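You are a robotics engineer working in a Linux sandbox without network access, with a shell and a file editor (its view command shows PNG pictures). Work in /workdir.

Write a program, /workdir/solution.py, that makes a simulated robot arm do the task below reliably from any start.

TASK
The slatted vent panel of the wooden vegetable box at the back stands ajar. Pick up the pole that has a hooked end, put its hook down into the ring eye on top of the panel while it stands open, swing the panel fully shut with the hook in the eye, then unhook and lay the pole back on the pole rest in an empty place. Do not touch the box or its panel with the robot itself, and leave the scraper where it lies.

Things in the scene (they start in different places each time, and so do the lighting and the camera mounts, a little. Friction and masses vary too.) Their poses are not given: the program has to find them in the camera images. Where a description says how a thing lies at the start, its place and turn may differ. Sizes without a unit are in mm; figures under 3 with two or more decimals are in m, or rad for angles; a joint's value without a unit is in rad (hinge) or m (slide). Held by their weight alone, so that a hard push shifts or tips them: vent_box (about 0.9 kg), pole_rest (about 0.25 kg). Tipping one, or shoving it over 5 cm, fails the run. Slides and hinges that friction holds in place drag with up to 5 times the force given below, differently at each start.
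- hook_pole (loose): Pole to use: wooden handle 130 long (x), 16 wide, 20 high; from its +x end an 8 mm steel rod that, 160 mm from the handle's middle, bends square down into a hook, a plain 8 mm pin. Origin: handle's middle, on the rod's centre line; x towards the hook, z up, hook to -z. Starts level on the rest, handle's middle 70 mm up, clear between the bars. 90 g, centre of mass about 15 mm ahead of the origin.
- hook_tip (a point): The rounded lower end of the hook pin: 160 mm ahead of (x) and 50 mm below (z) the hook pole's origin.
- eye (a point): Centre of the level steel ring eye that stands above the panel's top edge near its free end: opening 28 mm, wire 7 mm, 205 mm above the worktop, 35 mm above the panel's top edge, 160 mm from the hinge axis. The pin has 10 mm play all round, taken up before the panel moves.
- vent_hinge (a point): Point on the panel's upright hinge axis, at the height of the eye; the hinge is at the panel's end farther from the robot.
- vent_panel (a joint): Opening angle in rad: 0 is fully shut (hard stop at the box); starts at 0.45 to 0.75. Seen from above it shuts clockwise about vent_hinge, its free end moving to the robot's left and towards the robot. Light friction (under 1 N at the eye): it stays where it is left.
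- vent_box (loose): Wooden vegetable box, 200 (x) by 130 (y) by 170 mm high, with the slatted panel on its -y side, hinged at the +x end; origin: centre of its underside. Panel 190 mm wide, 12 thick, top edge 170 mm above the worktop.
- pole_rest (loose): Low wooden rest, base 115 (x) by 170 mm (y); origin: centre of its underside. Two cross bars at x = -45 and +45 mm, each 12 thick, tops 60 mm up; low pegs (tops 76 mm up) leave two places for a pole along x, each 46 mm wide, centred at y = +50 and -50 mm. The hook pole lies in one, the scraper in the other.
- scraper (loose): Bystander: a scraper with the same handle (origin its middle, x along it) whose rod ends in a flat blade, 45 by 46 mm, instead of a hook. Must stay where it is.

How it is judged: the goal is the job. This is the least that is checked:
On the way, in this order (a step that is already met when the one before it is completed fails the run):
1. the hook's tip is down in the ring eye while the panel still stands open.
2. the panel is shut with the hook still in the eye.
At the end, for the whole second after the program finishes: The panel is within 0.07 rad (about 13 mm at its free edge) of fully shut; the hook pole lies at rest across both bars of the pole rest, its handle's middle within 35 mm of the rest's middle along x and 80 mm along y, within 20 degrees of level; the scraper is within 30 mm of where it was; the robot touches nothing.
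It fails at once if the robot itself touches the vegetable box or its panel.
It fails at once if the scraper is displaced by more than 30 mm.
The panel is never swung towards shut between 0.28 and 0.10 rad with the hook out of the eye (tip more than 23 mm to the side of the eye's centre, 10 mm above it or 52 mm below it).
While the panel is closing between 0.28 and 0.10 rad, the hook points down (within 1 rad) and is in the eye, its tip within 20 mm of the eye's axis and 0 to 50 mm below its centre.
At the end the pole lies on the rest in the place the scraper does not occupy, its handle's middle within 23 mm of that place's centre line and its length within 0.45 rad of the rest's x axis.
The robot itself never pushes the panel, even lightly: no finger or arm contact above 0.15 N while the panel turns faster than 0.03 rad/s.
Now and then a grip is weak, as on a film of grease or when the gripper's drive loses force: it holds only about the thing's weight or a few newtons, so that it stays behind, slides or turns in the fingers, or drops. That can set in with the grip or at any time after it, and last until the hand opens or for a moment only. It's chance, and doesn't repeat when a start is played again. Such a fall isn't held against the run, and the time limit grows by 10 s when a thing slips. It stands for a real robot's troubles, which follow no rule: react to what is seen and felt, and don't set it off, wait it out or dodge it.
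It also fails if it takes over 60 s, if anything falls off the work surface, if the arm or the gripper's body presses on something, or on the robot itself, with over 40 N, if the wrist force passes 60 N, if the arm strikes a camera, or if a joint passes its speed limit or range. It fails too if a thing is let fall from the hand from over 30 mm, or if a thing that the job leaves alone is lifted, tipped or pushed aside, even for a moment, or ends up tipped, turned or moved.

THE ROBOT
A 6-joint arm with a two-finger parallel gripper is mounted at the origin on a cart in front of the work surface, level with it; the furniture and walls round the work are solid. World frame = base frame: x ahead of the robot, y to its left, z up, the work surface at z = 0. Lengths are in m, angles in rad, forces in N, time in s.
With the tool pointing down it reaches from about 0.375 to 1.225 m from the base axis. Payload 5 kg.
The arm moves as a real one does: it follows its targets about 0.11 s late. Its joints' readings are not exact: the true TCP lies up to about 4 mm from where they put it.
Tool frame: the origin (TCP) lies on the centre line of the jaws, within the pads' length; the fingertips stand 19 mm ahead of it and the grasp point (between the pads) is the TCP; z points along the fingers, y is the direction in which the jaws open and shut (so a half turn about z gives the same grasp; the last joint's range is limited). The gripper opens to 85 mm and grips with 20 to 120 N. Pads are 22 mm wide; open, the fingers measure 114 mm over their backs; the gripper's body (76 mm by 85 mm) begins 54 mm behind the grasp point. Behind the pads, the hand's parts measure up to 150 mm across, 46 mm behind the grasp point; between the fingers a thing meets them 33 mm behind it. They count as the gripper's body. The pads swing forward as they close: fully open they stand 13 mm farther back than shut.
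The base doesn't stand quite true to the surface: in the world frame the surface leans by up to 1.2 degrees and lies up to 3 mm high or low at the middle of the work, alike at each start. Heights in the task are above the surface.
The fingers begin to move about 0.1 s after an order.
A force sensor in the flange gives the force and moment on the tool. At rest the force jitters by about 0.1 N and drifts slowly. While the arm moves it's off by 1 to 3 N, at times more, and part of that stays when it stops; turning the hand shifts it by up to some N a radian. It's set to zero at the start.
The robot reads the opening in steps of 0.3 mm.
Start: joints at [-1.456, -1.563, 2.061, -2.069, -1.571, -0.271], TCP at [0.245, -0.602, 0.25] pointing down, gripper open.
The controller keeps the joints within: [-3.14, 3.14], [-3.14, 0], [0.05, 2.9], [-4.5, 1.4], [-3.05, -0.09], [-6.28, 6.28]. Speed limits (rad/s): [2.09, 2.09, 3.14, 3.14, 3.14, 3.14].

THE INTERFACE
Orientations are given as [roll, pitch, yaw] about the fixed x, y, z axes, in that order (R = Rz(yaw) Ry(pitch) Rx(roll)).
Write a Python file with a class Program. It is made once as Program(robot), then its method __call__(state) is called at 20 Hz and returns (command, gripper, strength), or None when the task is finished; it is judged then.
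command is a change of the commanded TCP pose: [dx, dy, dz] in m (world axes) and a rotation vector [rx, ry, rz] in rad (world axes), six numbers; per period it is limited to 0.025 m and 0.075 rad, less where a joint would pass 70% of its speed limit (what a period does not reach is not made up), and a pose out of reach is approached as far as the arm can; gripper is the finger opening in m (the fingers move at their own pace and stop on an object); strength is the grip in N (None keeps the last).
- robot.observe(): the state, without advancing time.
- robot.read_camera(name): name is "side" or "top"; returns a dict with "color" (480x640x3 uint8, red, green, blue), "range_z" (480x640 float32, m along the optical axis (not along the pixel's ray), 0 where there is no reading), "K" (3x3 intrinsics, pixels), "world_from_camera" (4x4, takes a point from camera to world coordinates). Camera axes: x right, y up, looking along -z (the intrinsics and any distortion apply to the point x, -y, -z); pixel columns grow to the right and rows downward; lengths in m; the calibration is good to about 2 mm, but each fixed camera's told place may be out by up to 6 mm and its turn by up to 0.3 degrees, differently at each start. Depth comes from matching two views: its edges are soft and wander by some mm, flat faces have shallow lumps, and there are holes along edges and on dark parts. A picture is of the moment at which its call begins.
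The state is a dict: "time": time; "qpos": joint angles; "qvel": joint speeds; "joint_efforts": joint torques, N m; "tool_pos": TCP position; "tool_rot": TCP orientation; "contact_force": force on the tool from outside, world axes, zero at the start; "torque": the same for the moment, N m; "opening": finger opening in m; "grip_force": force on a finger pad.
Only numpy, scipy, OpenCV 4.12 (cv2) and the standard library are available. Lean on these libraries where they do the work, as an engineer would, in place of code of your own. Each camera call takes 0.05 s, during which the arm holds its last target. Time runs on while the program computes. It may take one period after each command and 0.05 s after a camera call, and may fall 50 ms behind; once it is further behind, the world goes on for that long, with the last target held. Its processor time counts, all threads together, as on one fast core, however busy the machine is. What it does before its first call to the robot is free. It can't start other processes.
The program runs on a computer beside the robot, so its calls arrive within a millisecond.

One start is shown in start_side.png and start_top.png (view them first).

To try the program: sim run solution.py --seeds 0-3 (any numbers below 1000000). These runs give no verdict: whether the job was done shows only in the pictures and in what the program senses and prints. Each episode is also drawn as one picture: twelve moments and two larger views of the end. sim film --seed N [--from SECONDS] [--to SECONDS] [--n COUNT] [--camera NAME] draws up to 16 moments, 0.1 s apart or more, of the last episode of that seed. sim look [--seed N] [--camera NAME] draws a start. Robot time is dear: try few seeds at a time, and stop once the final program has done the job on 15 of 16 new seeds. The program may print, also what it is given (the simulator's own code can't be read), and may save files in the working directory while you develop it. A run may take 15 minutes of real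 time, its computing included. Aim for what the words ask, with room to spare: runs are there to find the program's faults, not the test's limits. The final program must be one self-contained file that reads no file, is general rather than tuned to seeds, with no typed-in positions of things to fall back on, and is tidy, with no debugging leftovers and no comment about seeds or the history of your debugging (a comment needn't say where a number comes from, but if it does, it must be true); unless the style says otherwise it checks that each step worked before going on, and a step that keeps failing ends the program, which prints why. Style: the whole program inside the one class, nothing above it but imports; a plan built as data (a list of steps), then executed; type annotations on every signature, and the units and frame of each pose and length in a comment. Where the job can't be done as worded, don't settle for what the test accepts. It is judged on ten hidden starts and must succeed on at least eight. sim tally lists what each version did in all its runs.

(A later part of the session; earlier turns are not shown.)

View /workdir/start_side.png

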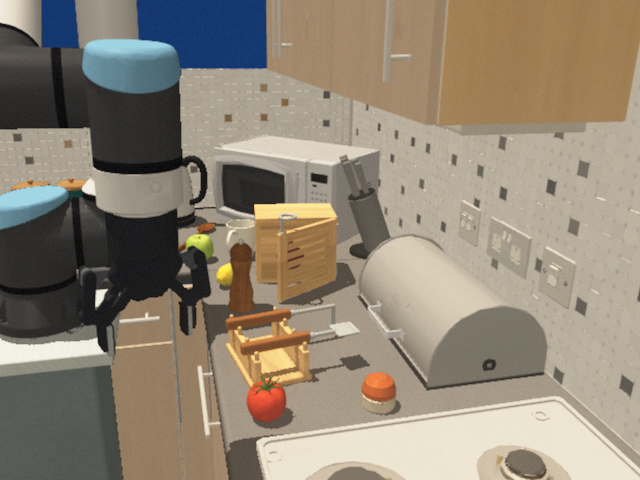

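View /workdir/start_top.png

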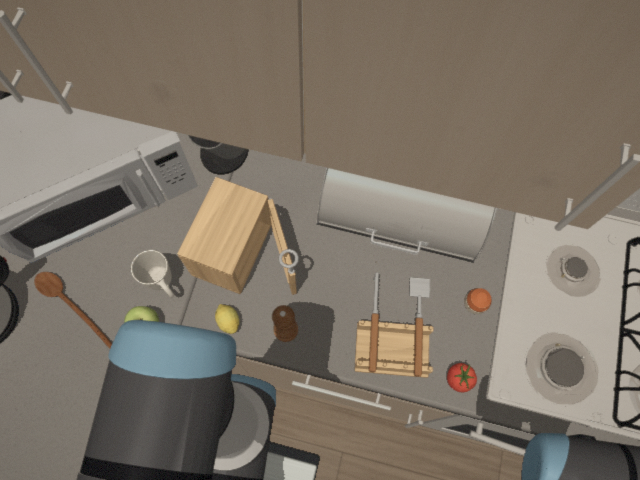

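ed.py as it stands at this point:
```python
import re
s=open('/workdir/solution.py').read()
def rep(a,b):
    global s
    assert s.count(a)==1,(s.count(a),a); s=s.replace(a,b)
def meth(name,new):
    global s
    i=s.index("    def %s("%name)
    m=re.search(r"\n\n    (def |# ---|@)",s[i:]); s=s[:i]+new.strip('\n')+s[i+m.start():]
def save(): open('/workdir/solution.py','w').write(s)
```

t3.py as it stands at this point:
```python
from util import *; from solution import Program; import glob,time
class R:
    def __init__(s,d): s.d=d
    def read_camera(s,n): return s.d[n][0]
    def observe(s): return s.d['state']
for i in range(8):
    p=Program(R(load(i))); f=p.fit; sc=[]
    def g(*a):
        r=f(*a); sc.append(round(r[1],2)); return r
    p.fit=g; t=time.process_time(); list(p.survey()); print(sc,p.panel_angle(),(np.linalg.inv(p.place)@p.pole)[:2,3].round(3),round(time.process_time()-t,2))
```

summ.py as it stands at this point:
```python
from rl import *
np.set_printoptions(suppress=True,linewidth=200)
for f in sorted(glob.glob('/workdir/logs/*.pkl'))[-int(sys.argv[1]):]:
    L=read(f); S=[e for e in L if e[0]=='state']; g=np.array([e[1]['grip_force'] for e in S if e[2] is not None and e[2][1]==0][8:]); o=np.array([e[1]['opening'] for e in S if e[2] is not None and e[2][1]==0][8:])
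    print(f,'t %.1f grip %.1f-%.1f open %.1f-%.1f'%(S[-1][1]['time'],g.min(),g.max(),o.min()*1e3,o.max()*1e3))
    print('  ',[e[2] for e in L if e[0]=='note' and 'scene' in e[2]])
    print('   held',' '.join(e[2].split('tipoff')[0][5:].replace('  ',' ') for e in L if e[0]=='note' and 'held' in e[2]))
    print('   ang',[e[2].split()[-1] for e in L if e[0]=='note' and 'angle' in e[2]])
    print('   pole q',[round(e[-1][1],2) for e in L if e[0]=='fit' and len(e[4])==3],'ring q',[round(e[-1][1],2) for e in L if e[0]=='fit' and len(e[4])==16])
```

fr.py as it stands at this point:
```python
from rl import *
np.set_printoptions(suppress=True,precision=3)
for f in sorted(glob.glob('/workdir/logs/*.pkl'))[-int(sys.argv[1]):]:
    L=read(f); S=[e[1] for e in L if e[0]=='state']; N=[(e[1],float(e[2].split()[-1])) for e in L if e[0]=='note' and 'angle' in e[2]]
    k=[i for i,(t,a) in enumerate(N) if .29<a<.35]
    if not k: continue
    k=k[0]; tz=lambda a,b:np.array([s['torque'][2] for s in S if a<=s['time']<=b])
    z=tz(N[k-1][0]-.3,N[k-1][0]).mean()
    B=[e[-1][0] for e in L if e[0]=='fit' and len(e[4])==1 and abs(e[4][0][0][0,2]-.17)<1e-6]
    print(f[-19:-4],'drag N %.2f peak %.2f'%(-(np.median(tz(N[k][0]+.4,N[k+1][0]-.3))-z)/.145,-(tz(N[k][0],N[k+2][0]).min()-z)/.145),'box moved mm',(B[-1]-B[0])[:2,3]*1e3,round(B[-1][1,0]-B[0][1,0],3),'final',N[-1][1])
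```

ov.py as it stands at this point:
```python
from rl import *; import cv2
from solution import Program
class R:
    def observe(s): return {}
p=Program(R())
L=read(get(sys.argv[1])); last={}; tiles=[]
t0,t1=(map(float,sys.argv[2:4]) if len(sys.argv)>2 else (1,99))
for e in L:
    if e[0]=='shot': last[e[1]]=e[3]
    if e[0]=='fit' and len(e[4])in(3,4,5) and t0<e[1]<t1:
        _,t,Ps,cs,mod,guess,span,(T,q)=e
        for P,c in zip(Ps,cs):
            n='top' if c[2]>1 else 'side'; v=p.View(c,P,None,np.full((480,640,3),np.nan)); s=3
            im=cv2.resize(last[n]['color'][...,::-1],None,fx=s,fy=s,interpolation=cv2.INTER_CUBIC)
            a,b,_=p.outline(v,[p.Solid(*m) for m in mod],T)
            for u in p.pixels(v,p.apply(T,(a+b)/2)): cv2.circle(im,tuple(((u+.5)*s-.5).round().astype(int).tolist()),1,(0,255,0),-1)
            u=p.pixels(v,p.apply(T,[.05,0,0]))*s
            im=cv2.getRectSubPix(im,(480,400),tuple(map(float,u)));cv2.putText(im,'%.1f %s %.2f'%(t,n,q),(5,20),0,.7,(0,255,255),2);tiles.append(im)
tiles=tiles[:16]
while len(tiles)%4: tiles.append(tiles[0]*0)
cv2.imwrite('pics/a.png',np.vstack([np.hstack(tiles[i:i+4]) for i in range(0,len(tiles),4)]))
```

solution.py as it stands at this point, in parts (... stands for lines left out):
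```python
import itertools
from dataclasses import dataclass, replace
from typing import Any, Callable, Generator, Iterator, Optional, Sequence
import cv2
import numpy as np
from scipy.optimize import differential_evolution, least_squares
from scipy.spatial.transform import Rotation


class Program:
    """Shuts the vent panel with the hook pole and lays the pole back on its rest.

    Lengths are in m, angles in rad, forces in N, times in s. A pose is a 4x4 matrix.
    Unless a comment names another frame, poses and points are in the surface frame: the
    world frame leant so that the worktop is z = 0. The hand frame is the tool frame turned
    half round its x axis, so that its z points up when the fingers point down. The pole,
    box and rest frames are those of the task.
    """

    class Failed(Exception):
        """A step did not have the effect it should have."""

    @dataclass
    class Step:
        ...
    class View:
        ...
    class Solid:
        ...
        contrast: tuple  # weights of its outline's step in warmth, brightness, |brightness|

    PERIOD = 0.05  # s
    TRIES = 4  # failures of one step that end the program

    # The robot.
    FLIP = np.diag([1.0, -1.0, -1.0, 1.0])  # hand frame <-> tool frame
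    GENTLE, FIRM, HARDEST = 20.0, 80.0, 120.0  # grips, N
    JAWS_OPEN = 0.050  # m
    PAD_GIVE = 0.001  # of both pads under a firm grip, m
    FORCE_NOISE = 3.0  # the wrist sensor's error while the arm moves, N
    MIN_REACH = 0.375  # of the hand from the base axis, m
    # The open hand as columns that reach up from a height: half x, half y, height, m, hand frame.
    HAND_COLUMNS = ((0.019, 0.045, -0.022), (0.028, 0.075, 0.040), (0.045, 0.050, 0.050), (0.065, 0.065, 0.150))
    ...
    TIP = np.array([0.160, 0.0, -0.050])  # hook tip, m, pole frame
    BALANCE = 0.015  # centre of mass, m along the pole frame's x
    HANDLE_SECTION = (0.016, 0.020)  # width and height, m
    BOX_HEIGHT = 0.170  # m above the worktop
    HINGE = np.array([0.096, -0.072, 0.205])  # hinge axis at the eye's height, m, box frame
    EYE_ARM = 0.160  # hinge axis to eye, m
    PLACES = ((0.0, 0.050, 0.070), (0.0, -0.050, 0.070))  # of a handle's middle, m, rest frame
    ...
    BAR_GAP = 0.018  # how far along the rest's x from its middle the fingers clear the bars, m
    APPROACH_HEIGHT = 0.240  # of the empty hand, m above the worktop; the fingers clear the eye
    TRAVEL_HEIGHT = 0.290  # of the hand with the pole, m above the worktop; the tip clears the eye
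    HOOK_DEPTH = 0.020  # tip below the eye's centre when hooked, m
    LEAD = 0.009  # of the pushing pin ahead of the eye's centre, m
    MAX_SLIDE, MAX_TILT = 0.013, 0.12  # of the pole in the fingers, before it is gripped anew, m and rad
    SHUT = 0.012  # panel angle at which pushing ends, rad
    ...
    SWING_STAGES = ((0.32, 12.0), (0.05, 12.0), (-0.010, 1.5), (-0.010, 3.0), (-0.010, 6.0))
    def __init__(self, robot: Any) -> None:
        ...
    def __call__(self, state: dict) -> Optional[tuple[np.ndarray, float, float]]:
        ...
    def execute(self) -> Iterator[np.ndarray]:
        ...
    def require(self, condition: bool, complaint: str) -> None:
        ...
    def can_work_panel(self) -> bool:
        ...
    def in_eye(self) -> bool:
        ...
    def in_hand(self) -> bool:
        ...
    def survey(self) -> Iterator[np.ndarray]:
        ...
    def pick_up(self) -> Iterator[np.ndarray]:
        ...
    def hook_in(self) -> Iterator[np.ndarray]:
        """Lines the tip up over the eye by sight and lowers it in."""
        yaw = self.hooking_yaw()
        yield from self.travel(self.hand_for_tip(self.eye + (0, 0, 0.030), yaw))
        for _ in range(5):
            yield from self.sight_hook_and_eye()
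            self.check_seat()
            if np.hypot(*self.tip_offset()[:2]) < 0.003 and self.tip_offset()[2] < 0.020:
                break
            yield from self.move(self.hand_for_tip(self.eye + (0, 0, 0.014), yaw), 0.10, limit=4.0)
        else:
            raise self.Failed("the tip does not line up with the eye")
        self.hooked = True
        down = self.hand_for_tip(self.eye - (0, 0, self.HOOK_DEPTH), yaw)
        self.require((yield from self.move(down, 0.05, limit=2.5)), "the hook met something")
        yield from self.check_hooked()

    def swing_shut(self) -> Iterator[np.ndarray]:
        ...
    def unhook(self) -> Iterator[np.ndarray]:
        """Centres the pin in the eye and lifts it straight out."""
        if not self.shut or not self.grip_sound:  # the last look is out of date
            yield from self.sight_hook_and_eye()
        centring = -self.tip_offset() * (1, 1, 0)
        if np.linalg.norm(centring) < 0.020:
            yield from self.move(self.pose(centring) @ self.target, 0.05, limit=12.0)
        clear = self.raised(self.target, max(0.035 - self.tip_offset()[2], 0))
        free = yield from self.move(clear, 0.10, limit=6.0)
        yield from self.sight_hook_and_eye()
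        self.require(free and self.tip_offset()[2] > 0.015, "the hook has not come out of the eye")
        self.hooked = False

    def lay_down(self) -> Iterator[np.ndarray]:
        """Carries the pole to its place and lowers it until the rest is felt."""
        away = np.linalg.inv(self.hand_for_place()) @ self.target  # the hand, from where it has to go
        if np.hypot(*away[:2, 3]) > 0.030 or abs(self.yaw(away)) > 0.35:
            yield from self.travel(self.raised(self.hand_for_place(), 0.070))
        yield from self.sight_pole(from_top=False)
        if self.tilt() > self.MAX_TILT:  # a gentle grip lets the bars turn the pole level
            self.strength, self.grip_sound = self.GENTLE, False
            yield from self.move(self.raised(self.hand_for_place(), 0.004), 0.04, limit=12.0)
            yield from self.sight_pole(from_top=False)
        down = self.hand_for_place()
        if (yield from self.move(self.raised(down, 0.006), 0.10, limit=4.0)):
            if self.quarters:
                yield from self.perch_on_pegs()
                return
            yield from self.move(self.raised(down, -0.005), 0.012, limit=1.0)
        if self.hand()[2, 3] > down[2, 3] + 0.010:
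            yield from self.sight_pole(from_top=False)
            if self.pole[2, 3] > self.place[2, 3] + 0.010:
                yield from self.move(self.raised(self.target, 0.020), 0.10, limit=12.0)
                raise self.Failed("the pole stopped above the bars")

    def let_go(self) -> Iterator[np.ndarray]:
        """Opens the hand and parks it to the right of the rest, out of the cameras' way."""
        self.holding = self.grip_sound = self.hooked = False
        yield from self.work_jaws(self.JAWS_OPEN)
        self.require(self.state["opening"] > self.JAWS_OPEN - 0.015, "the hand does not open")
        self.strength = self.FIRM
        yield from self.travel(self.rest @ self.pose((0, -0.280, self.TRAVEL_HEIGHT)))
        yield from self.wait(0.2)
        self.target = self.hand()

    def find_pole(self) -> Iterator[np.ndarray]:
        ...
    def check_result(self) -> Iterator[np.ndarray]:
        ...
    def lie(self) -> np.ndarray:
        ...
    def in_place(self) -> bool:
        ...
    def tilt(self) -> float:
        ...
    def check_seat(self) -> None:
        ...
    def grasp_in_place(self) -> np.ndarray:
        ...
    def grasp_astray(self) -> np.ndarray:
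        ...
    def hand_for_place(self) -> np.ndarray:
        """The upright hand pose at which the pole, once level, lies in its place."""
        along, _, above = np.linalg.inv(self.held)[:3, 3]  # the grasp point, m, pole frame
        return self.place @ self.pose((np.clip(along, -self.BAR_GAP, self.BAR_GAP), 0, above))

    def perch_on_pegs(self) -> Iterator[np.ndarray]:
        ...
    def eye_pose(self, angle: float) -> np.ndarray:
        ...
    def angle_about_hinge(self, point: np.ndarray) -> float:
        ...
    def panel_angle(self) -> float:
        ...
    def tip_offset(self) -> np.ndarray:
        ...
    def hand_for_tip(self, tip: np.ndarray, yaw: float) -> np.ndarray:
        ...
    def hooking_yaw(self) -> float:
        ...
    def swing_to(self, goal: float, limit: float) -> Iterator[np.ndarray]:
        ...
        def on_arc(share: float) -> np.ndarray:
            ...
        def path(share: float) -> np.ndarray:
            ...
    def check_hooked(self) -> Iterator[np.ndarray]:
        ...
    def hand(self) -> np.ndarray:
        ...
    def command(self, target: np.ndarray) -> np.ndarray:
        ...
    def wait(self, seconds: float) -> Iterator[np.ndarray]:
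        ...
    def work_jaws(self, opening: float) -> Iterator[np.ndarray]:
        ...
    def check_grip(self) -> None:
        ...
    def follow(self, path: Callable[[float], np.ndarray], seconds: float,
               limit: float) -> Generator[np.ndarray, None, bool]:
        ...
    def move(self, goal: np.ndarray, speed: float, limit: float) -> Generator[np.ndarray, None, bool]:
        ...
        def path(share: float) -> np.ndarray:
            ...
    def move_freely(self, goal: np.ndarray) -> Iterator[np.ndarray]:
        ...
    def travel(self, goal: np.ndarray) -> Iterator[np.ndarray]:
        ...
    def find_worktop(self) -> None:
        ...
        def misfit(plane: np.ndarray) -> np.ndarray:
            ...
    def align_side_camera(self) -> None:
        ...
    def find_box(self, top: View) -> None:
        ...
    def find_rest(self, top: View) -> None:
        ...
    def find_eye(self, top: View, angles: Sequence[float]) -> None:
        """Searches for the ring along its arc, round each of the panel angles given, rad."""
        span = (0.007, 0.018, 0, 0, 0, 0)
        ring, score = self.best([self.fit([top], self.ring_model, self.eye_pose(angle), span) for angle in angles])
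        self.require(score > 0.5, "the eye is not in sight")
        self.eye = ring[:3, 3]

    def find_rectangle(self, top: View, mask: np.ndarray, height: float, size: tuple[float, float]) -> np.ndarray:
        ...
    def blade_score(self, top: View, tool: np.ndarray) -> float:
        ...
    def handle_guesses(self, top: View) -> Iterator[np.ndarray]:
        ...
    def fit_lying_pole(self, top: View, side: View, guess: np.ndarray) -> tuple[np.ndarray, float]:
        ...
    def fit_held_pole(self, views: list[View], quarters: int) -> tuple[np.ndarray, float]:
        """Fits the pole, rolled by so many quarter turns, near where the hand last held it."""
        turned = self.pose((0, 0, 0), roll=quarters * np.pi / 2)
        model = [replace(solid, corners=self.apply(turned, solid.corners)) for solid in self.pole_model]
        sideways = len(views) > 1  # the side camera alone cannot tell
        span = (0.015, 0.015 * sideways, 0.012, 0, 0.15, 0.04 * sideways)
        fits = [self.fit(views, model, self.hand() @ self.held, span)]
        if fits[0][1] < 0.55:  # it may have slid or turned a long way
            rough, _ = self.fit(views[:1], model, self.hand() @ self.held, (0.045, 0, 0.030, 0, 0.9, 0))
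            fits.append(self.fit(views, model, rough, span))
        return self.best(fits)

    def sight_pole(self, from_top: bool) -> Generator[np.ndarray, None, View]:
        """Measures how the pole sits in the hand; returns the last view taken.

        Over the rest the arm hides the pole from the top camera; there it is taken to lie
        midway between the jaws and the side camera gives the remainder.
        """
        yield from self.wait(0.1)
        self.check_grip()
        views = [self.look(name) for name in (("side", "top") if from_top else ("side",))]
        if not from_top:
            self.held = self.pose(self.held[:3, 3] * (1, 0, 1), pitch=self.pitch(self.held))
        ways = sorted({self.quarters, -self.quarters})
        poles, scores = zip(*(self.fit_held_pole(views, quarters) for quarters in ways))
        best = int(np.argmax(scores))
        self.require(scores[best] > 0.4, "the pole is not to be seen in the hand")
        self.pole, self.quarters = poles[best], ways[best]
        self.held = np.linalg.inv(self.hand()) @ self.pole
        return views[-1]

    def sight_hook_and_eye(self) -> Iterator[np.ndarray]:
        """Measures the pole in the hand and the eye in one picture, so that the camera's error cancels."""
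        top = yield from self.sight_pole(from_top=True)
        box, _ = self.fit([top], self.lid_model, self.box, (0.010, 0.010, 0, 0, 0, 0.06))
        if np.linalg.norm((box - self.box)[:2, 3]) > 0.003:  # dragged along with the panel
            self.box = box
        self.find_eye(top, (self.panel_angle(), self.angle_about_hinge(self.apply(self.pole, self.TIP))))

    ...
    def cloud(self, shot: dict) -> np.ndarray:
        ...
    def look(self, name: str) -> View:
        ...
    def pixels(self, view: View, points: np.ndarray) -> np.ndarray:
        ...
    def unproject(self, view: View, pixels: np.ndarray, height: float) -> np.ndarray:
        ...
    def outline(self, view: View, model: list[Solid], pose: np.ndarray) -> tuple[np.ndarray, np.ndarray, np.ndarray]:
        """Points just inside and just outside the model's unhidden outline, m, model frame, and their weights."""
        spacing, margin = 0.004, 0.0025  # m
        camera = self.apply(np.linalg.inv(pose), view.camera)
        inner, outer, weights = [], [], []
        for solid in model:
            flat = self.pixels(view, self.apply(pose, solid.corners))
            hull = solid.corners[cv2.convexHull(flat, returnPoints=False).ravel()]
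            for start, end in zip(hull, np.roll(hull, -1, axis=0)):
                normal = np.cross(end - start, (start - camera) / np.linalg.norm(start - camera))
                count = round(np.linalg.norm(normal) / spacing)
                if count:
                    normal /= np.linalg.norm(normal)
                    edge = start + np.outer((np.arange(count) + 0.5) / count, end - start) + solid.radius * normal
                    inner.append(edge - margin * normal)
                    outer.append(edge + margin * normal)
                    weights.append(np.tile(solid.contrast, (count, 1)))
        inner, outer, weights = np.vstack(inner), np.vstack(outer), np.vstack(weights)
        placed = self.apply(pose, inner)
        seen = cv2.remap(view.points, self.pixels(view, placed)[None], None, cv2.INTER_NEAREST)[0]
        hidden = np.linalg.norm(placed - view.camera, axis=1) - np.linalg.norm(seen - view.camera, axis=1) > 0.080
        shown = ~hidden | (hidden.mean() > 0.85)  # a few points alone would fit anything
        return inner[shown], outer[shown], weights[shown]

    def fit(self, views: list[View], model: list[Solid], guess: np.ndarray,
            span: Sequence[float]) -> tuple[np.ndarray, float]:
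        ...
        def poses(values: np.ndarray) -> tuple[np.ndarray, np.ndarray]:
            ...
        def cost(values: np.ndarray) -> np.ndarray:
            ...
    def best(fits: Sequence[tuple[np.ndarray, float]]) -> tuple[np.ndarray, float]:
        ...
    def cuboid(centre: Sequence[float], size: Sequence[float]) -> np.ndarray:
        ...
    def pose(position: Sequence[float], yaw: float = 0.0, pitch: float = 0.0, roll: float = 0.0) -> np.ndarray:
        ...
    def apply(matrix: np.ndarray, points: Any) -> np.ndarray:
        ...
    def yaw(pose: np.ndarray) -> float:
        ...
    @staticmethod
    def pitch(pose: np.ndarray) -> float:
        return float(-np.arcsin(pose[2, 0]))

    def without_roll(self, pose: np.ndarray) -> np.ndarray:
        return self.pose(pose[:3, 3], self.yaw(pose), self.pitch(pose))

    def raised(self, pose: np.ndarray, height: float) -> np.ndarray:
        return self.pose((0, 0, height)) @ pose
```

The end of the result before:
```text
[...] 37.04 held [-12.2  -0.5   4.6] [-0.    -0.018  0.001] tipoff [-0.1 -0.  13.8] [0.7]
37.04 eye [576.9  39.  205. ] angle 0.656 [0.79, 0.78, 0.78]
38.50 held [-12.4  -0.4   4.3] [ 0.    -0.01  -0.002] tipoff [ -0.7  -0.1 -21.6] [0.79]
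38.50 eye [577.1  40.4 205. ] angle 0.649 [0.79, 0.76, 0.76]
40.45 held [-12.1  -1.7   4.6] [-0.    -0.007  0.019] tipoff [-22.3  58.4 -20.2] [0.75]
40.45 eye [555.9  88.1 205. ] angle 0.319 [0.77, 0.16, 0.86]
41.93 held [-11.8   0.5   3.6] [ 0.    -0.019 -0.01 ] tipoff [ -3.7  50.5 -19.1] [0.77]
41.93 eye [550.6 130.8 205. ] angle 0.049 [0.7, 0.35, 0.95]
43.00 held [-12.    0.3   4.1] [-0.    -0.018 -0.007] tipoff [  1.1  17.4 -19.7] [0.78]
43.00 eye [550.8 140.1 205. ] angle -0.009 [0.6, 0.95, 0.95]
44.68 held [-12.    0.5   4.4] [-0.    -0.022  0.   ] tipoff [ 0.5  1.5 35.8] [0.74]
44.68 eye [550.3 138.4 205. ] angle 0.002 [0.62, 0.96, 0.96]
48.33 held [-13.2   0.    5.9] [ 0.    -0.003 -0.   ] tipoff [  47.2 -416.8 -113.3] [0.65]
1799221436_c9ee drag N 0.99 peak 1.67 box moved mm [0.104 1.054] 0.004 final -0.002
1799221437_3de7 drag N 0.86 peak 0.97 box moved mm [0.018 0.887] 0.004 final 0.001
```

```bash
cd /workdir; python3 - <<'E'
from ed import *
rep("GENTLE, FIRM, HARDEST = 20.0, 80.0, 120.0","FIRM, HARDEST = 80.0, 120.0")
rep("""  # a gentle grip lets the bars turn the pole level
            self.strength, self.grip_sound = self.GENTLE, False
""","""  # pressing it on the bars turns it level in the fingers
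""")
rep("count = round(np.linalg.norm(normal) / spacing)","count = int(np.linalg.norm(normal) / spacing + 0.9)")
rep("""        yield from self.travel(self.rest @ self.pose((0, -0.280, self.TRAVEL_HEIGHT)))
""","""        parked = self.pose((0, -0.280, self.TRAVEL_HEIGHT))  # hand pose, m, rest frame
        yield from self.travel(self.rest @ parked)
""")
rep("""        away = np.linalg.inv(self.hand_for_place()) @ self.target  # the hand, from where it has to go
""","""        away = np.linalg.inv(self.hand_for_place()) @ self.target  # hand pose, m, in the frame of its goal
""")
rep("""    world frame leant so that the worktop is z = 0. The hand frame is the tool frame turned
    half round its x axis, so that its z points up when the fingers point down. The pole,
    box and rest frames are those of the task.
""","""    world frame leant so that the worktop is z = 0. The hand frame is the tool frame turned
    half round its x axis, so that its z points up when the fingers point down. The pole,
    box and rest frames are those of the task. Search spans are as described at `fit`.
""")
rep("""    def raised(self, pose: np.ndarray, height: float) -> np.ndarray:
""","""    def raised(self, pose: np.ndarray, height: float) -> np.ndarray:
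        \"\"\"The pose moved by `height`, m, along the surface frame's z.\"\"\"
""")
save()
import ast
t=ast.parse(open('solution.py').read())
print([type(n).__name__ for n in t.body])
for n in ast.walk(t):
    if isinstance(n,ast.Lambda): print('lambda',n.lineno)
    if isinstance(n,ast.FunctionDef) and (n.returns is None or any(a.annotation is None and a.arg!='self' for a in n.args.args)): print('unannotated',n.name)
E
awk 'length>120' solution.py; OMP_NUM_THREADS=1 python3 t3.py; OMP_NUM_THREADS=1 python3 t4.py $(ls logs | sed 's/.pkl//' | grep -v -e a1e5 -e 59aa -e c9ee -e 3de7) | grep -v '^   ' | cut -c1-110; sim run solution.py --seeds 100-107 | grep -v printed
```

```text
['Import', 'ImportFrom', 'ImportFrom', 'Import', 'Import', 'ImportFrom', 'ImportFrom', 'ClassDef']
[0.75, 0.94, 0.66, 0.31, 0.77, 0.61, 0.54, 0.69, 0.74, 0.05] 0.4534073107163734 [0.003 0.001] 0.5
[0.74, 0.88, 0.88, 0.12, 0.85, 0.63, 0.67, 0.53, 0.09, 0.72] 0.5004850877641301 [-0.006 -0.   ] 0.48
[0.83, 0.8, 0.95, 0.28, 0.76, 0.63, 0.52, 0.65, 0.68, 0.08] 0.5819670438986276 [-0.003  0.   ] 0.53
[0.78, 0.8, 0.61, 0.18, 0.77, 0.58, 0.55, 0.68, 0.66, 0.05] 0.4669314720716297 [0.001 0.001] 0.53
[0.67, 0.17, 0.84, 0.84, 0.8, 0.51, 0.58, 0.72, 0.72, 0.05] 0.710180108028644 [-0.001  0.001] 0.51
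[0.66, 0.26, 0.89, 0.89, 0.8, 0.44, 0.72, 0.57, 0.12, 0.81] 0.6488942930190865 [ 0.001 -0.   ] 0.46
[0.68, 0.22, 0.63, 0.87, 0.79, 0.51, 0.7, 0.51, 0.05, 0.83] 0.7327049276408759 [0.008 0.001] 0.43
[0.79, 0.82, 0.8, 0.13, 0.79, 0.63, 0.56, 0.68, 0.72, 0.07] 0.4791051504663589 [-0.002  0.   ] 0.5
1799219572_0462 FAILED the pole is not lying anywhere in sight t 3.86
1799219572_ac05 q 0 [-0.001 -0.002 -0.001] yaw 0.13 slope -0.00 True t 0.72
1799219572_f6e3 q 0 [-0.003 -0.007  0.001] yaw 0.10 slope 0.01 True t 0.66
1799219573_3be4 FAILED the pole is not lying anywhere in sight t 3.48
1799219708_b1be q -1 [ 0.005  0.013 -0.003] yaw 0.15 slope 0.01 True t 0.76
1799219754_85d5 q 0 [-0.006  0.011 -0.001] yaw 0.04 slope 0.01 True t 0.71
1799219794_683e q 0 [-0.027  0.038 -0.041] yaw -0.87 slope 0.30 False t 2.66
1799219794_683e FAILED there is no room for the hand round the fallen pole t 2.99
1799219840_c7b2 q -1 [-0.04   0.146 -0.035] yaw -0.24 slope 0.41 False t 2.68
1799219840_c7b2 FAILED there is no room for the hand round the fallen pole t 2.95
1799220097_8785 q 0 [-0.003 -0.014 -0.001] yaw 0.18 slope 0.01 True t 0.68
1799220097_9ea4 q 0 [ 0.001  0.    -0.002] yaw 0.05 slope 0.01 True t 0.65
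1799220335_5b60 q 0 [ 0.003 -0.007 -0.002] yaw 0.08 slope 0.01 True t 0.66
1799220335_b46f q 0 [-0.003 -0.005 -0.001] yaw 0.10 slope 0.00 True t 0.67
1799220748_76c3 q -1 [-0.003  0.028 -0.038] yaw -1.17 slope 0.37 False t 2.67
1799220748_76c3 FAILED there is no room for the hand round the fallen pole t 2.95
1799220748_90c4 q 0 [-0.003 -0.     0.001] yaw 0.10 slope 0.00 True t 0.66
1799220748_ef1d q 0 [ 0.     0.004 -0.001] yaw -0.04 slope 0.00 True t 0.68
1799221191_88fb q -1 [-0.026  0.276 -0.062] yaw 0.03 slope 0.01 False t 2.62
1799221191_ddf1 q 0 [-0.019  0.232 -0.051] yaw 0.10 slope 0.18 False t 2.62
1799221192_5a0f q -1 [-0.08   0.226 -0.059] yaw -0.04 slope 0.10 False t 2.76
1799221192_5a0f FAILED there is no room for the hand round the fallen pole t 3.07
seed 100: ran (26.73 s, 1.03 s of it while the program computed)
  peaks (forces smoothed over 0.04 s; joint_speed as a share of its limit): {'wrist_N': 6.17, 'joint_speed': 0.4}
    Done: panel at 0.004 rad, pole -5 mm along and -11 mm across from the middle of its place.
seed 101: ran (27.87 s, 1.07 s of it while the program computed)
  peaks (forces smoothed over 0.04 s; joint_speed as a share of its limit): {'wrist_N': 12.25, 'joint_speed': 0.42}
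    Done: panel at -0.005 rad, pole -1 mm along and -3 mm across from the middle of its place.
seed 102: ran (27.1 s, 1.05 s of it while the program computed)
  peaks (forces smoothed over 0.04 s; joint_speed as a share of its limit): {'wrist_N': 18.3, 'joint_speed': 0.4}
    Done: panel at 0.003 rad, pole -2 mm along and -1 mm across from the middle of its place.
seed 103: ran (27.02 s, 1.12 s of it while the program computed)
  peaks (forces smoothed over 0.04 s; joint_speed as a share of its limit): {'wrist_N': 24.33, 'joint_speed': 0.4}
    Done: panel at 0.002 rad, pole 10 mm along and 8 mm across from the middle of its place.
seed 104: ran (27.83 s, 0.93 s of it while the program computed)
  peaks (forces smoothed over 0.04 s; joint_speed as a share of its limit): {'wrist_N': 14.98, 'joint_speed': 0.41}
    Done: panel at 0.001 rad, pole -0 mm along and -2 mm across from the middle of its place.
seed 105: ran (27.2 s, 1.3 s of it while the program computed)
  peaks (forces smoothed over 0.04 s; joint_speed as a share of its limit): {'wrist_N': 19.72, 'joint_speed': 0.36}
    Done: panel at 0.001 rad, pole 0 mm along and 6 mm across from the middle of its place.
seed 106: ran (28.0 s, 1.0 s of it while the program computed)
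  peaks (forces smoothed over 0.04 s; joint_speed as a share of its limit): {'wrist_N': 12.77, 'joint_speed': 0.39}
    Done: panel at 0.003 rad, pole -3 mm along and -7 mm across from the middle of its place.
seed 107: ran (27.59 s, 1.14 s of it while the program computed)
  peaks (forces smoothed over 0.04 s; joint_speed as a share of its limit): {'wrist_N': 12.05, 'joint_speed': 0.51}
    Done: panel at -0.010 rad, pole -2 mm along and -7 mm across from the middle of its place.
seed 100 drawn, picture: /workdir/pics/film_51_100.png
seed 101 drawn, picture: /workdir/pics/film_51_101.png
seed 102 drawn, picture: /workdir/pics/film_51_102.png
seed 103 drawn, picture: /workdir/pics/film_51_103.png
seed 104 drawn, picture: /workdir/pics/film_51_104.png
seed 105 drawn, picture: /workdir/pics/film_51_105.png
seed 106 drawn, picture: /workdir/pics/film_51_106.png
seed 107 drawn, picture: /workdir/pics/film_51_107.png
8 run
```

```bash
cd /workdir; python3 - <<'E'
from ed import *
rep("""        Over the rest the arm hides the pole from the top camera; there it is taken to lie
        midway between the jaws and the side camera gives the remainder.
""","""        Over the rest the arm hides the pole from the top camera. There it keeps its last sideways
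        offset, which is the camera's error against the arm's, and the side camera gives the remainder.
""")
rep("self.held[:3, 3] * (1, 0, 1), pitch","self.held[:3, 3], pitch")
rep("along, _, above = np.linalg.inv(self.held)","along, across, above = np.linalg.inv(self.held)")
rep("self.BAR_GAP, self.BAR_GAP), 0, above))","self.BAR_GAP, self.BAR_GAP), across, above))")
save()
E
cat solution.py logwrap.txt > dev.py; sim run dev.py --seeds 100-103 | grep -v -e printed -e drawn; python3 summ.py 4; python3 fr.py 4
```

```text
seed 100: ran (26.8 s, 1.45 s of it while the program computed)
  peaks (forces smoothed over 0.04 s; joint_speed as a share of its limit): {'wrist_N': 15.29, 'joint_speed': 0.39}
    /workdir/logs/1799221936_6007.pkl
    Done: panel at 0.005 rad, pole -2 mm along and -1 mm across from the middle of its place.
    lie [-0.002  -0.0011  0.0006]
seed 101: ran (38.45 s, 1.6 s of it while the program computed)
  peaks (forces smoothed over 0.04 s; joint_speed as a share of its limit): {'wrist_N': 25.14, 'joint_speed': 0.42}
    /workdir/logs/1799221936_8f12.pkl
    5.8 s, pick up: the grip has gone weak
    11.4 s, check result: the panel is still open
    Done: panel at -0.004 rad, pole 1 mm along and -1 mm across from the middle of its place.
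    lie [ 0.0011 -0.0014 -0.0009]
seed 102: ran (27.75 s, 1.15 s of it while the program computed)
  peaks (forces smoothed over 0.04 s; joint_speed as a share of its limit): {'wrist_N': 6.52, 'joint_speed': 0.4}
    /workdir/logs/1799221936_cd81.pkl
    Done: panel at 0.004 rad, pole -3 mm along and -6 mm across from the middle of its place.
    lie [-0.0027 -0.0063  0.001 ]
seed 103: ran (27.07 s, 1.02 s of it while the program computed)
  peaks (forces smoothed over 0.04 s; joint_speed as a share of its limit): {'wrist_N': 16.28, 'joint_speed': 0.4}
    /workdir/logs/1799221936_464b.pkl
    Done: panel at 0.001 rad, pole 8 mm along and -2 mm across from the middle of its place.
    lie [ 0.0082 -0.0022 -0.0004]
4 run
/workdir/logs/1799221936_464b.pkl t 25.6 grip 77.6-80.8 open 15.0-15.0
   ['scene box [0.652 0.225] rest [ 0.432 -0.132] pole [ 0.434 -0.082]']
   held [-19.4 -0.  6. ] [-0.  -0.032 -0.  ]  [-16.5  9.2  5.3] [-0.  -0.017 0.011]  [-16.6  9.  5. ] [-0.001 -0.015 0.021]  [-16.1  9.4  5.1] [-0.  -0.012 0.012]  [-16.2 10.4  5.5] [-0.  -0.012 0.002]  [-16.  9.4  5.7] [-0.  -0.009 0.014]  [-16.1 10.7  5.7] [-0.  -0.011 0.002]  [-16.4 10.3  5.3] [-0.  -0.03  0.005]  [-16.  10.3  3.8] [-0.  -0.005 -0.  ] 
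   ang ['0.483', '0.485', '0.484', '0.481', '0.320', '0.044', '-0.012', '-0.004', '0.001']
   pole q [0.68, 0.58, 0.75, 0.65, 0.7, 0.72, 0.75, 0.7, 0.72, 0.64, 0.85, 0.65] ring q [0.9, 0.9, 0.26, 0.72, 0.88, 0.88, 0.82, 0.82, 0.73, 0.73, 0.22, 0.93, 0.2, 0.93, 0.93, 0.92, 0.94, 0.94, 0.94, 0.31, 0.3, 0.16, 0.17, 0.09, 0.02]
/workdir/logs/1799221936_6007.pkl t 25.3 grip 77.8-80.9 open 15.0-15.0
   ['scene box [0.597 0.171] rest [ 0.421 -0.18 ] pole [ 0.428 -0.229]']
   held [-8.4 -0.  3.5] [0.  0.001 0.  ]  [ -4.3 -14.5  3.3] [-0.001 -0.014 0.039]  [-5.7 -8.8 2.4] [-0.  -0.016 0.002]  [-5.6 -9.5 1.3] [-0.   0.026 0.013]  [ -6.1 -10.1  2.9] [-0.001 -0.013 0.008]  [-6.2 -9.3 2.4] [-0.  -0.017 -0.003]  [ -6.4 -10.  2.6] [-0.001 -0.017 0.003]  [-6.4 -9.9 2.4] [-0.001 -0.027 0.011]  [-12.  -9.9  4.4] [0.  0.002 0.  ] 
   ang ['0.462', '0.460', '0.468', '0.462', '0.338', '0.050', '-0.009', '-0.003', '0.005']
   pole q [0.49, 0.59, 0.6, 0.54, 0.6, 0.54, 0.57, 0.67, 0.68, 0.7, 0.66, 0.63, 0.73, 0.69] ring q [0.83, 0.54, 0.11, 0.78, 0.57, 0.58, 0.7, 0.7, 0.71, 0.71, 0.81, 0.86, 0.23, 0.94, 0.93, 0.94, 0.88, 0.88, 0.96, 0.27, 0.26, 0.15, 0.09, 0.02, 0.04]
/workdir/logs/1799221936_8f12.pkl t 37.0 grip 0.0-121.7 open 14.1-50.0
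   ['scene box [0.555 0.255] rest [ 0.441 -0.111] pole [ 0.435 -0.161]']
   held [-14.2 -0.  1.4] [-0.  -0.019 0.  ]  [-14.8  0.  4. ] [-0.  -0.018 0.  ]  [-13.2 -2.9  4.2] [-0.  -0.013 0.007]  [-14.  -2.9  4.4] [-0.  -0.012 -0.  ]  [-13.6 -3.7  3.8] [-0.  -0.005 0.006]  [-13.6 -2.4  3.9] [-0.  -0.016 0.002]  [-12.9 -1.7  3.4] [ 0.  -0.018 -0.007]  [-12.9 -1.9  3.9] [ 0.  -0.02 -0.008]  [-13.3 -2.2  4.2] [-0.  -0.017 -0.002]  [-15.3 -2.2  3.4] [-0.  -0.024 -0.  ] 
   ang ['0.722', '0.722', '0.723', '0.724', '0.723', '0.321', '0.048', '-0.009', '-0.003', '-0.004']
   pole q [0.51, 0.65, 0.66, 0.77, 0.68, 0.69, 0.7, 0.77, 0.83, 0.81, 0.83, 0.72, 0.69, 0.76] ring q [0.26, 0.84, 0.86, 0.76, 0.17, 0.21, 0.21, 0.26, 0.84, 0.87, 0.11, 0.8, 0.8, 0.79, 0.79, 0.73, 0.73, 0.09, 0.92, 0.32, 0.95, 0.95, 0.95, 0.97, 0.97, 0.98, 0.29, 0.28, 0.13, 0.03, 0.02, 0.02]
/workdir/logs/1799221936_cd81.pkl t 26.3 grip 77.8-78.0 open 15.0-15.0
   ['scene box [0.655 0.227] rest [ 0.438 -0.101] pole [ 0.449 -0.151]']
   held [-11.6  0.  6.4] [0.  0.026 0.  ]  [-11.8  3.4  6.6] [ 0.  -0.009 0.011]  [-12.  3.5  6. ] [ 0.  -0.008 0.014]  [-12.4  3.9  6. ] [ 0.  -0.006 0.007]  [-12.7  4.  5.5] [ 0.  -0.009 0.004]  [-12.9  5.5  5.2] [ 0.  -0.002 -0.007]  [-13.2  5.8  4.7] [ 0.  0.  -0.01]  [-13.1  5.5  5.4] [ 0.  -0.018 -0.006]  [-10.4  5.5 -1. ] [-0.  -0.043 0.  ] 
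   ang ['0.650', '0.653', '0.655', '0.648', '0.321', '0.048', '-0.011', '-0.001', '0.004']
   pole q [0.53, 0.67, 0.7, 0.63, 0.69, 0.78, 0.79, 0.77, 0.77, 0.68, 0.62, 0.69] ring q [0.3, 0.88, 0.88, 0.79, 0.8, 0.8, 0.8, 0.8, 0.75, 0.75, 0.21, 0.91, 0.15, 0.94, 0.94, 0.94, 0.96, 0.96, 0.97, 0.23, 0.23, 0.16, 0.16, 0.1, 0.08]
1799221936_464b drag N 0.53 peak 0.60 box moved mm [0.298 0.957] 0.002 final 0.001
1799221936_6007 drag N 1.29 peak 1.36 box moved mm [0.08  1.318] -0.004 final 0.005
1799221936_8f12 drag N 0.82 peak 1.66 box moved mm [-0.039  0.213] 0.009 final -0.004
1799221936_cd81 drag N 1.34 peak 1.42 box moved mm [0.237 1.129] 0.001 final 0.004
```

```bash
cd /workdir; python3 ov.py 1799221936_6007 5 12; cp pics/a.png pics/b.png; python3 ov.py 1799221936_cd81 17.5 23; python3 -c "
import cv2,numpy as np
cv2.imwrite('pics/a.png',np.vstack([cv2.imread('pics/b.png')[:1200],cv2.imread('pics/a.png')[-400:]]))"
```

View /workdir/pics/a.png

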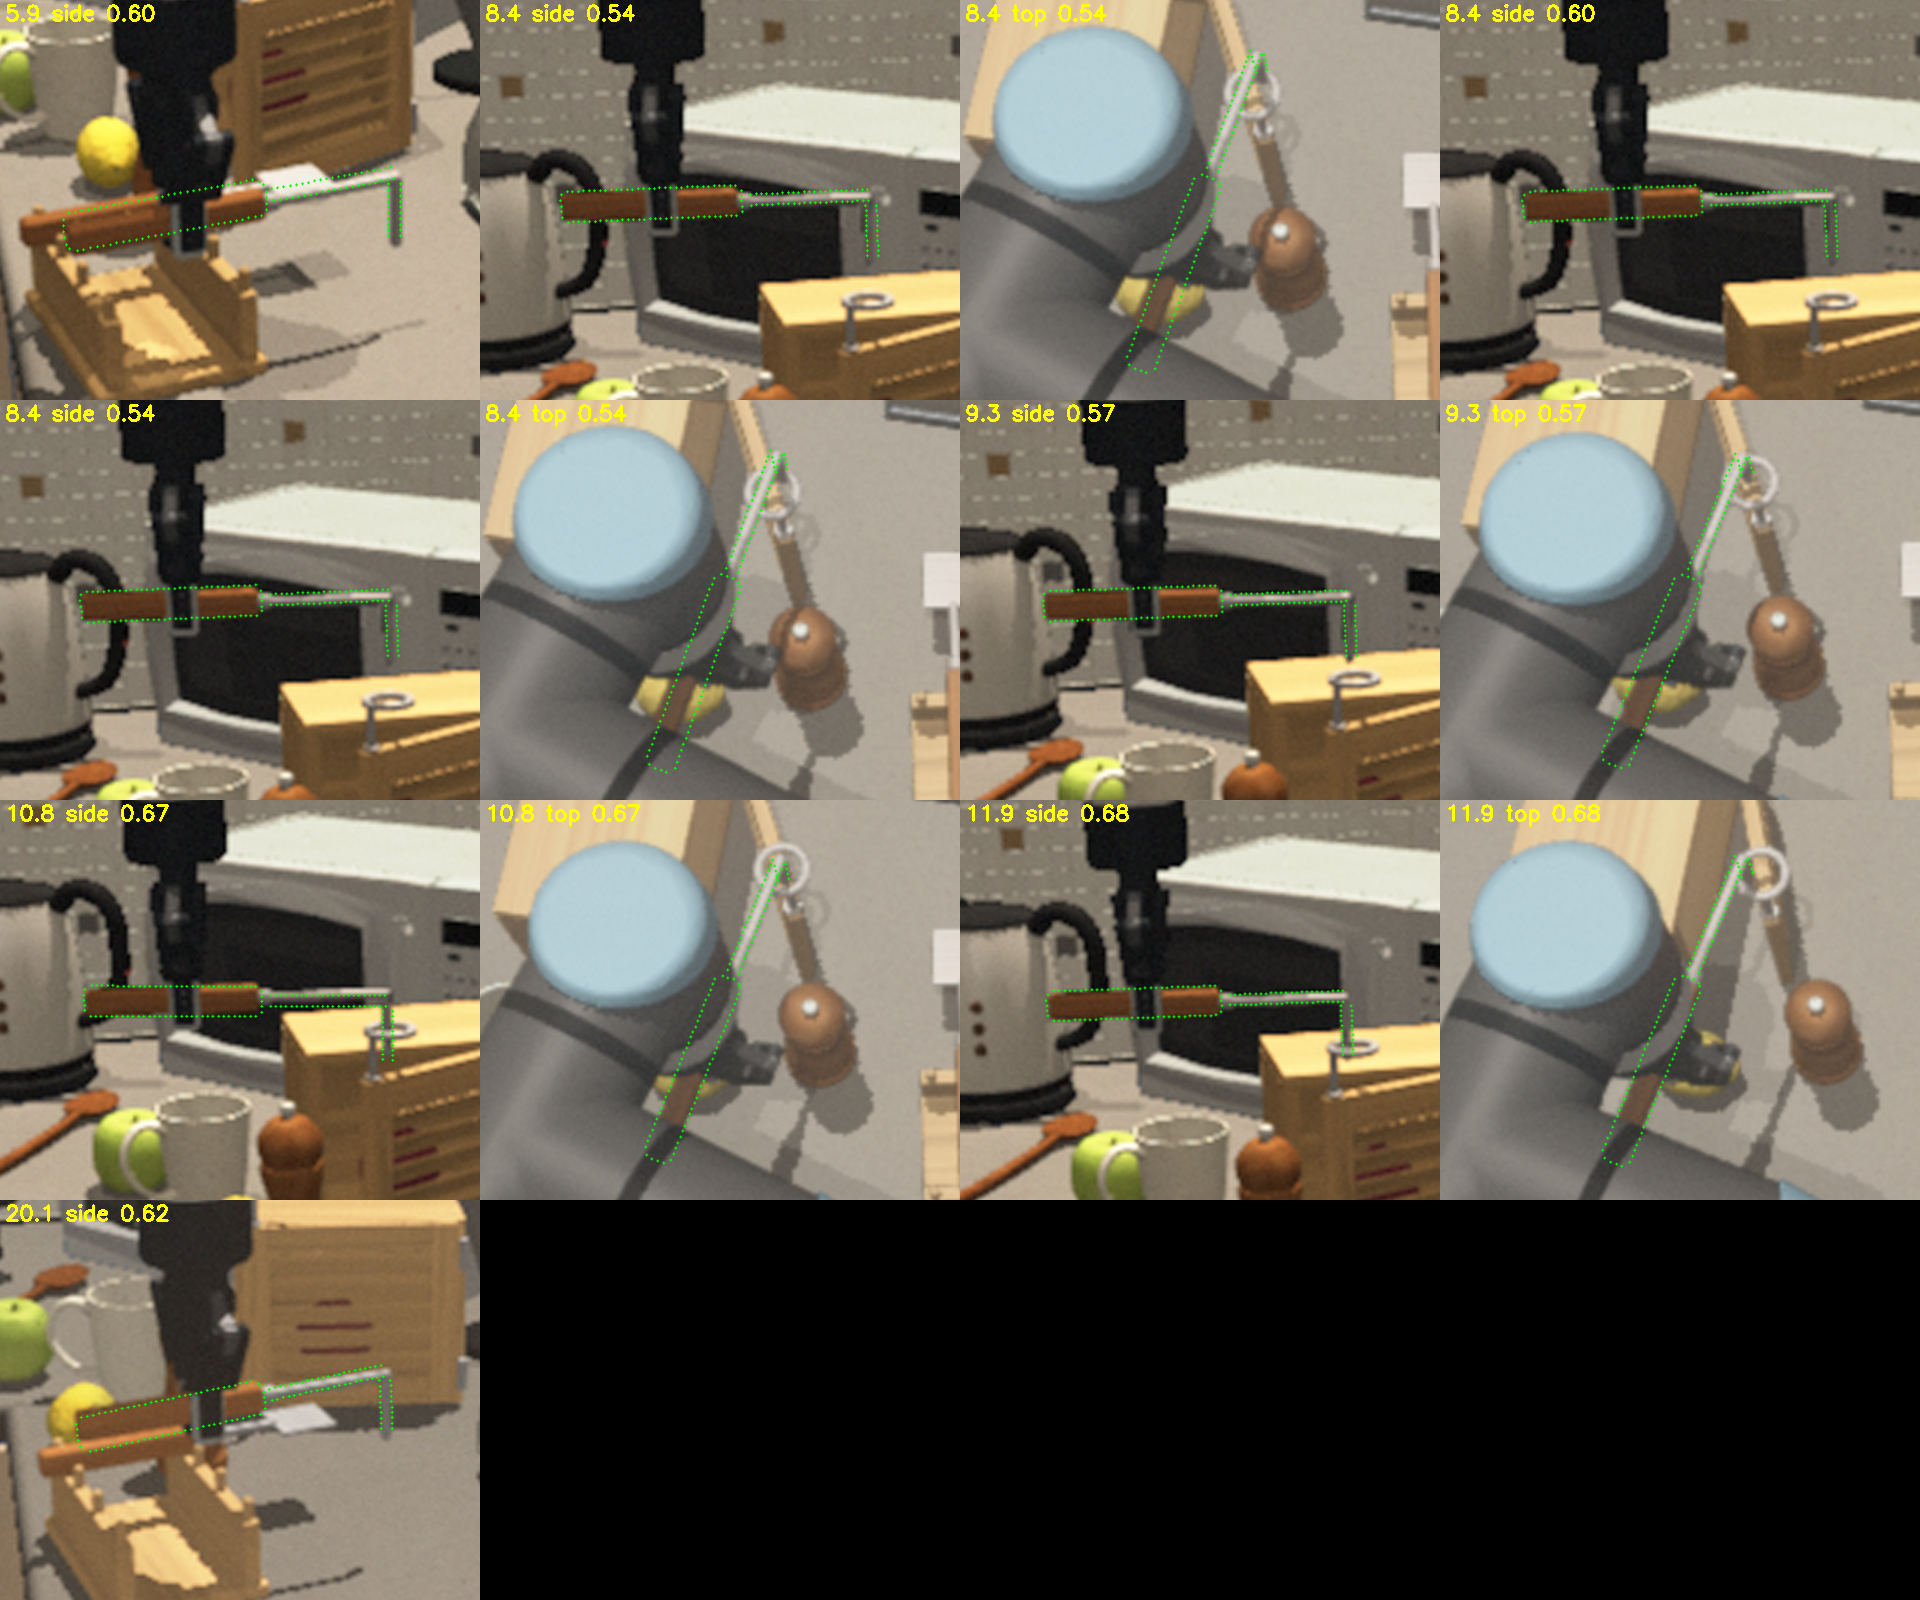

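```bash
cd /workdir; python3 - <<'E'
from ed import *
rep("span = (0.015, 0.015 * sideways,","span = (0.015, 0.022 * sideways,")
rep("""            yield from self.sight_hook_and_eye()
            self.check_seat()
            if np""","""            yield from self.sight_pole(from_top=True)
            self.check_seat()
            if np""")
rep('score > 0.5, "the eye is not in sight"','score > 0.42, "the eye is not in sight"')
rep("self.raised(down, -0.005), 0.012","self.raised(down, -0.007), 0.012")
rep("Measures the pole in the hand and the eye in one picture, so that the camera's error cancels.","Measures the pole in the hand, then the box and the eye in the same top picture.")
save()
E
awk 'length>120' solution.py; md5sum solution.py; sim run solution.py --seeds 200-207 | grep -v -e printed -e drawn
```

```text
e623d174fae0227acba8bba64e733858  solution.py
seed 200: ran (27.34 s, 1.04 s of it while the program computed)
  peaks (forces smoothed over 0.04 s; joint_speed as a share of its limit): {'wrist_N': 24.04, 'joint_speed': 0.38}
    Done: panel at -0.003 rad, pole -0 mm along and -2 mm across from the middle of its place.
seed 201: ran (28.07 s, 1.07 s of it while the program computed)
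  peaks (forces smoothed over 0.04 s; joint_speed as a share of its limit): {'wrist_N': 23.02, 'joint_speed': 0.43}
    Done: panel at -0.003 rad, pole -1 mm along and -2 mm across from the middle of its place.
seed 202: ran (27.17 s, 1.07 s of it while the program computed)
  peaks (forces smoothed over 0.04 s; joint_speed as a share of its limit): {'wrist_N': 29.24, 'joint_speed': 0.39}
    Done: panel at -0.004 rad, pole 1 mm along and -0 mm across from the middle of its place.
seed 203: ran (26.56 s, 1.16 s of it while the program computed)
  peaks (forces smoothed over 0.04 s; joint_speed as a share of its limit): {'wrist_N': 20.75, 'joint_speed': 0.43}
    Done: panel at -0.009 rad, pole 3 mm along and 4 mm across from the middle of its place.
seed 204: ran (28.28 s, 1.13 s of it while the program computed)
  peaks (forces smoothed over 0.04 s; joint_speed as a share of its limit): {'wrist_N': 14.13, 'joint_speed': 0.4}
    Done: panel at -0.002 rad, pole -2 mm along and -8 mm across from the middle of its place.
seed 205: ran (38.67 s, 1.37 s of it while the program computed)
  peaks (forces smoothed over 0.04 s; joint_speed as a share of its limit): {'wrist_N': 15.01, 'joint_speed': 0.4}
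    5.0 s, pick up: the grip has gone weak
    11.0 s, check result: the panel is still open
    Done: panel at -0.008 rad, pole -0 mm along and -1 mm across from the middle of its place.
seed 206: ran (26.87 s, 1.17 s of it while the program computed)
  peaks (forces smoothed over 0.04 s; joint_speed as a share of its limit): {'wrist_N': 20.11, 'joint_speed': 0.35}
    Done: panel at 0.002 rad, pole -1 mm along and -3 mm across from the middle of its place.
seed 207: ran (28.33 s, 1.13 s of it while the program computed)
  peaks (forces smoothed over 0.04 s; joint_speed as a share of its limit): {'wrist_N': 17.81, 'joint_speed': 0.52}
    Done: panel at -0.002 rad, pole 0 mm along and 1 mm across from the middle of its place.
8 run
```

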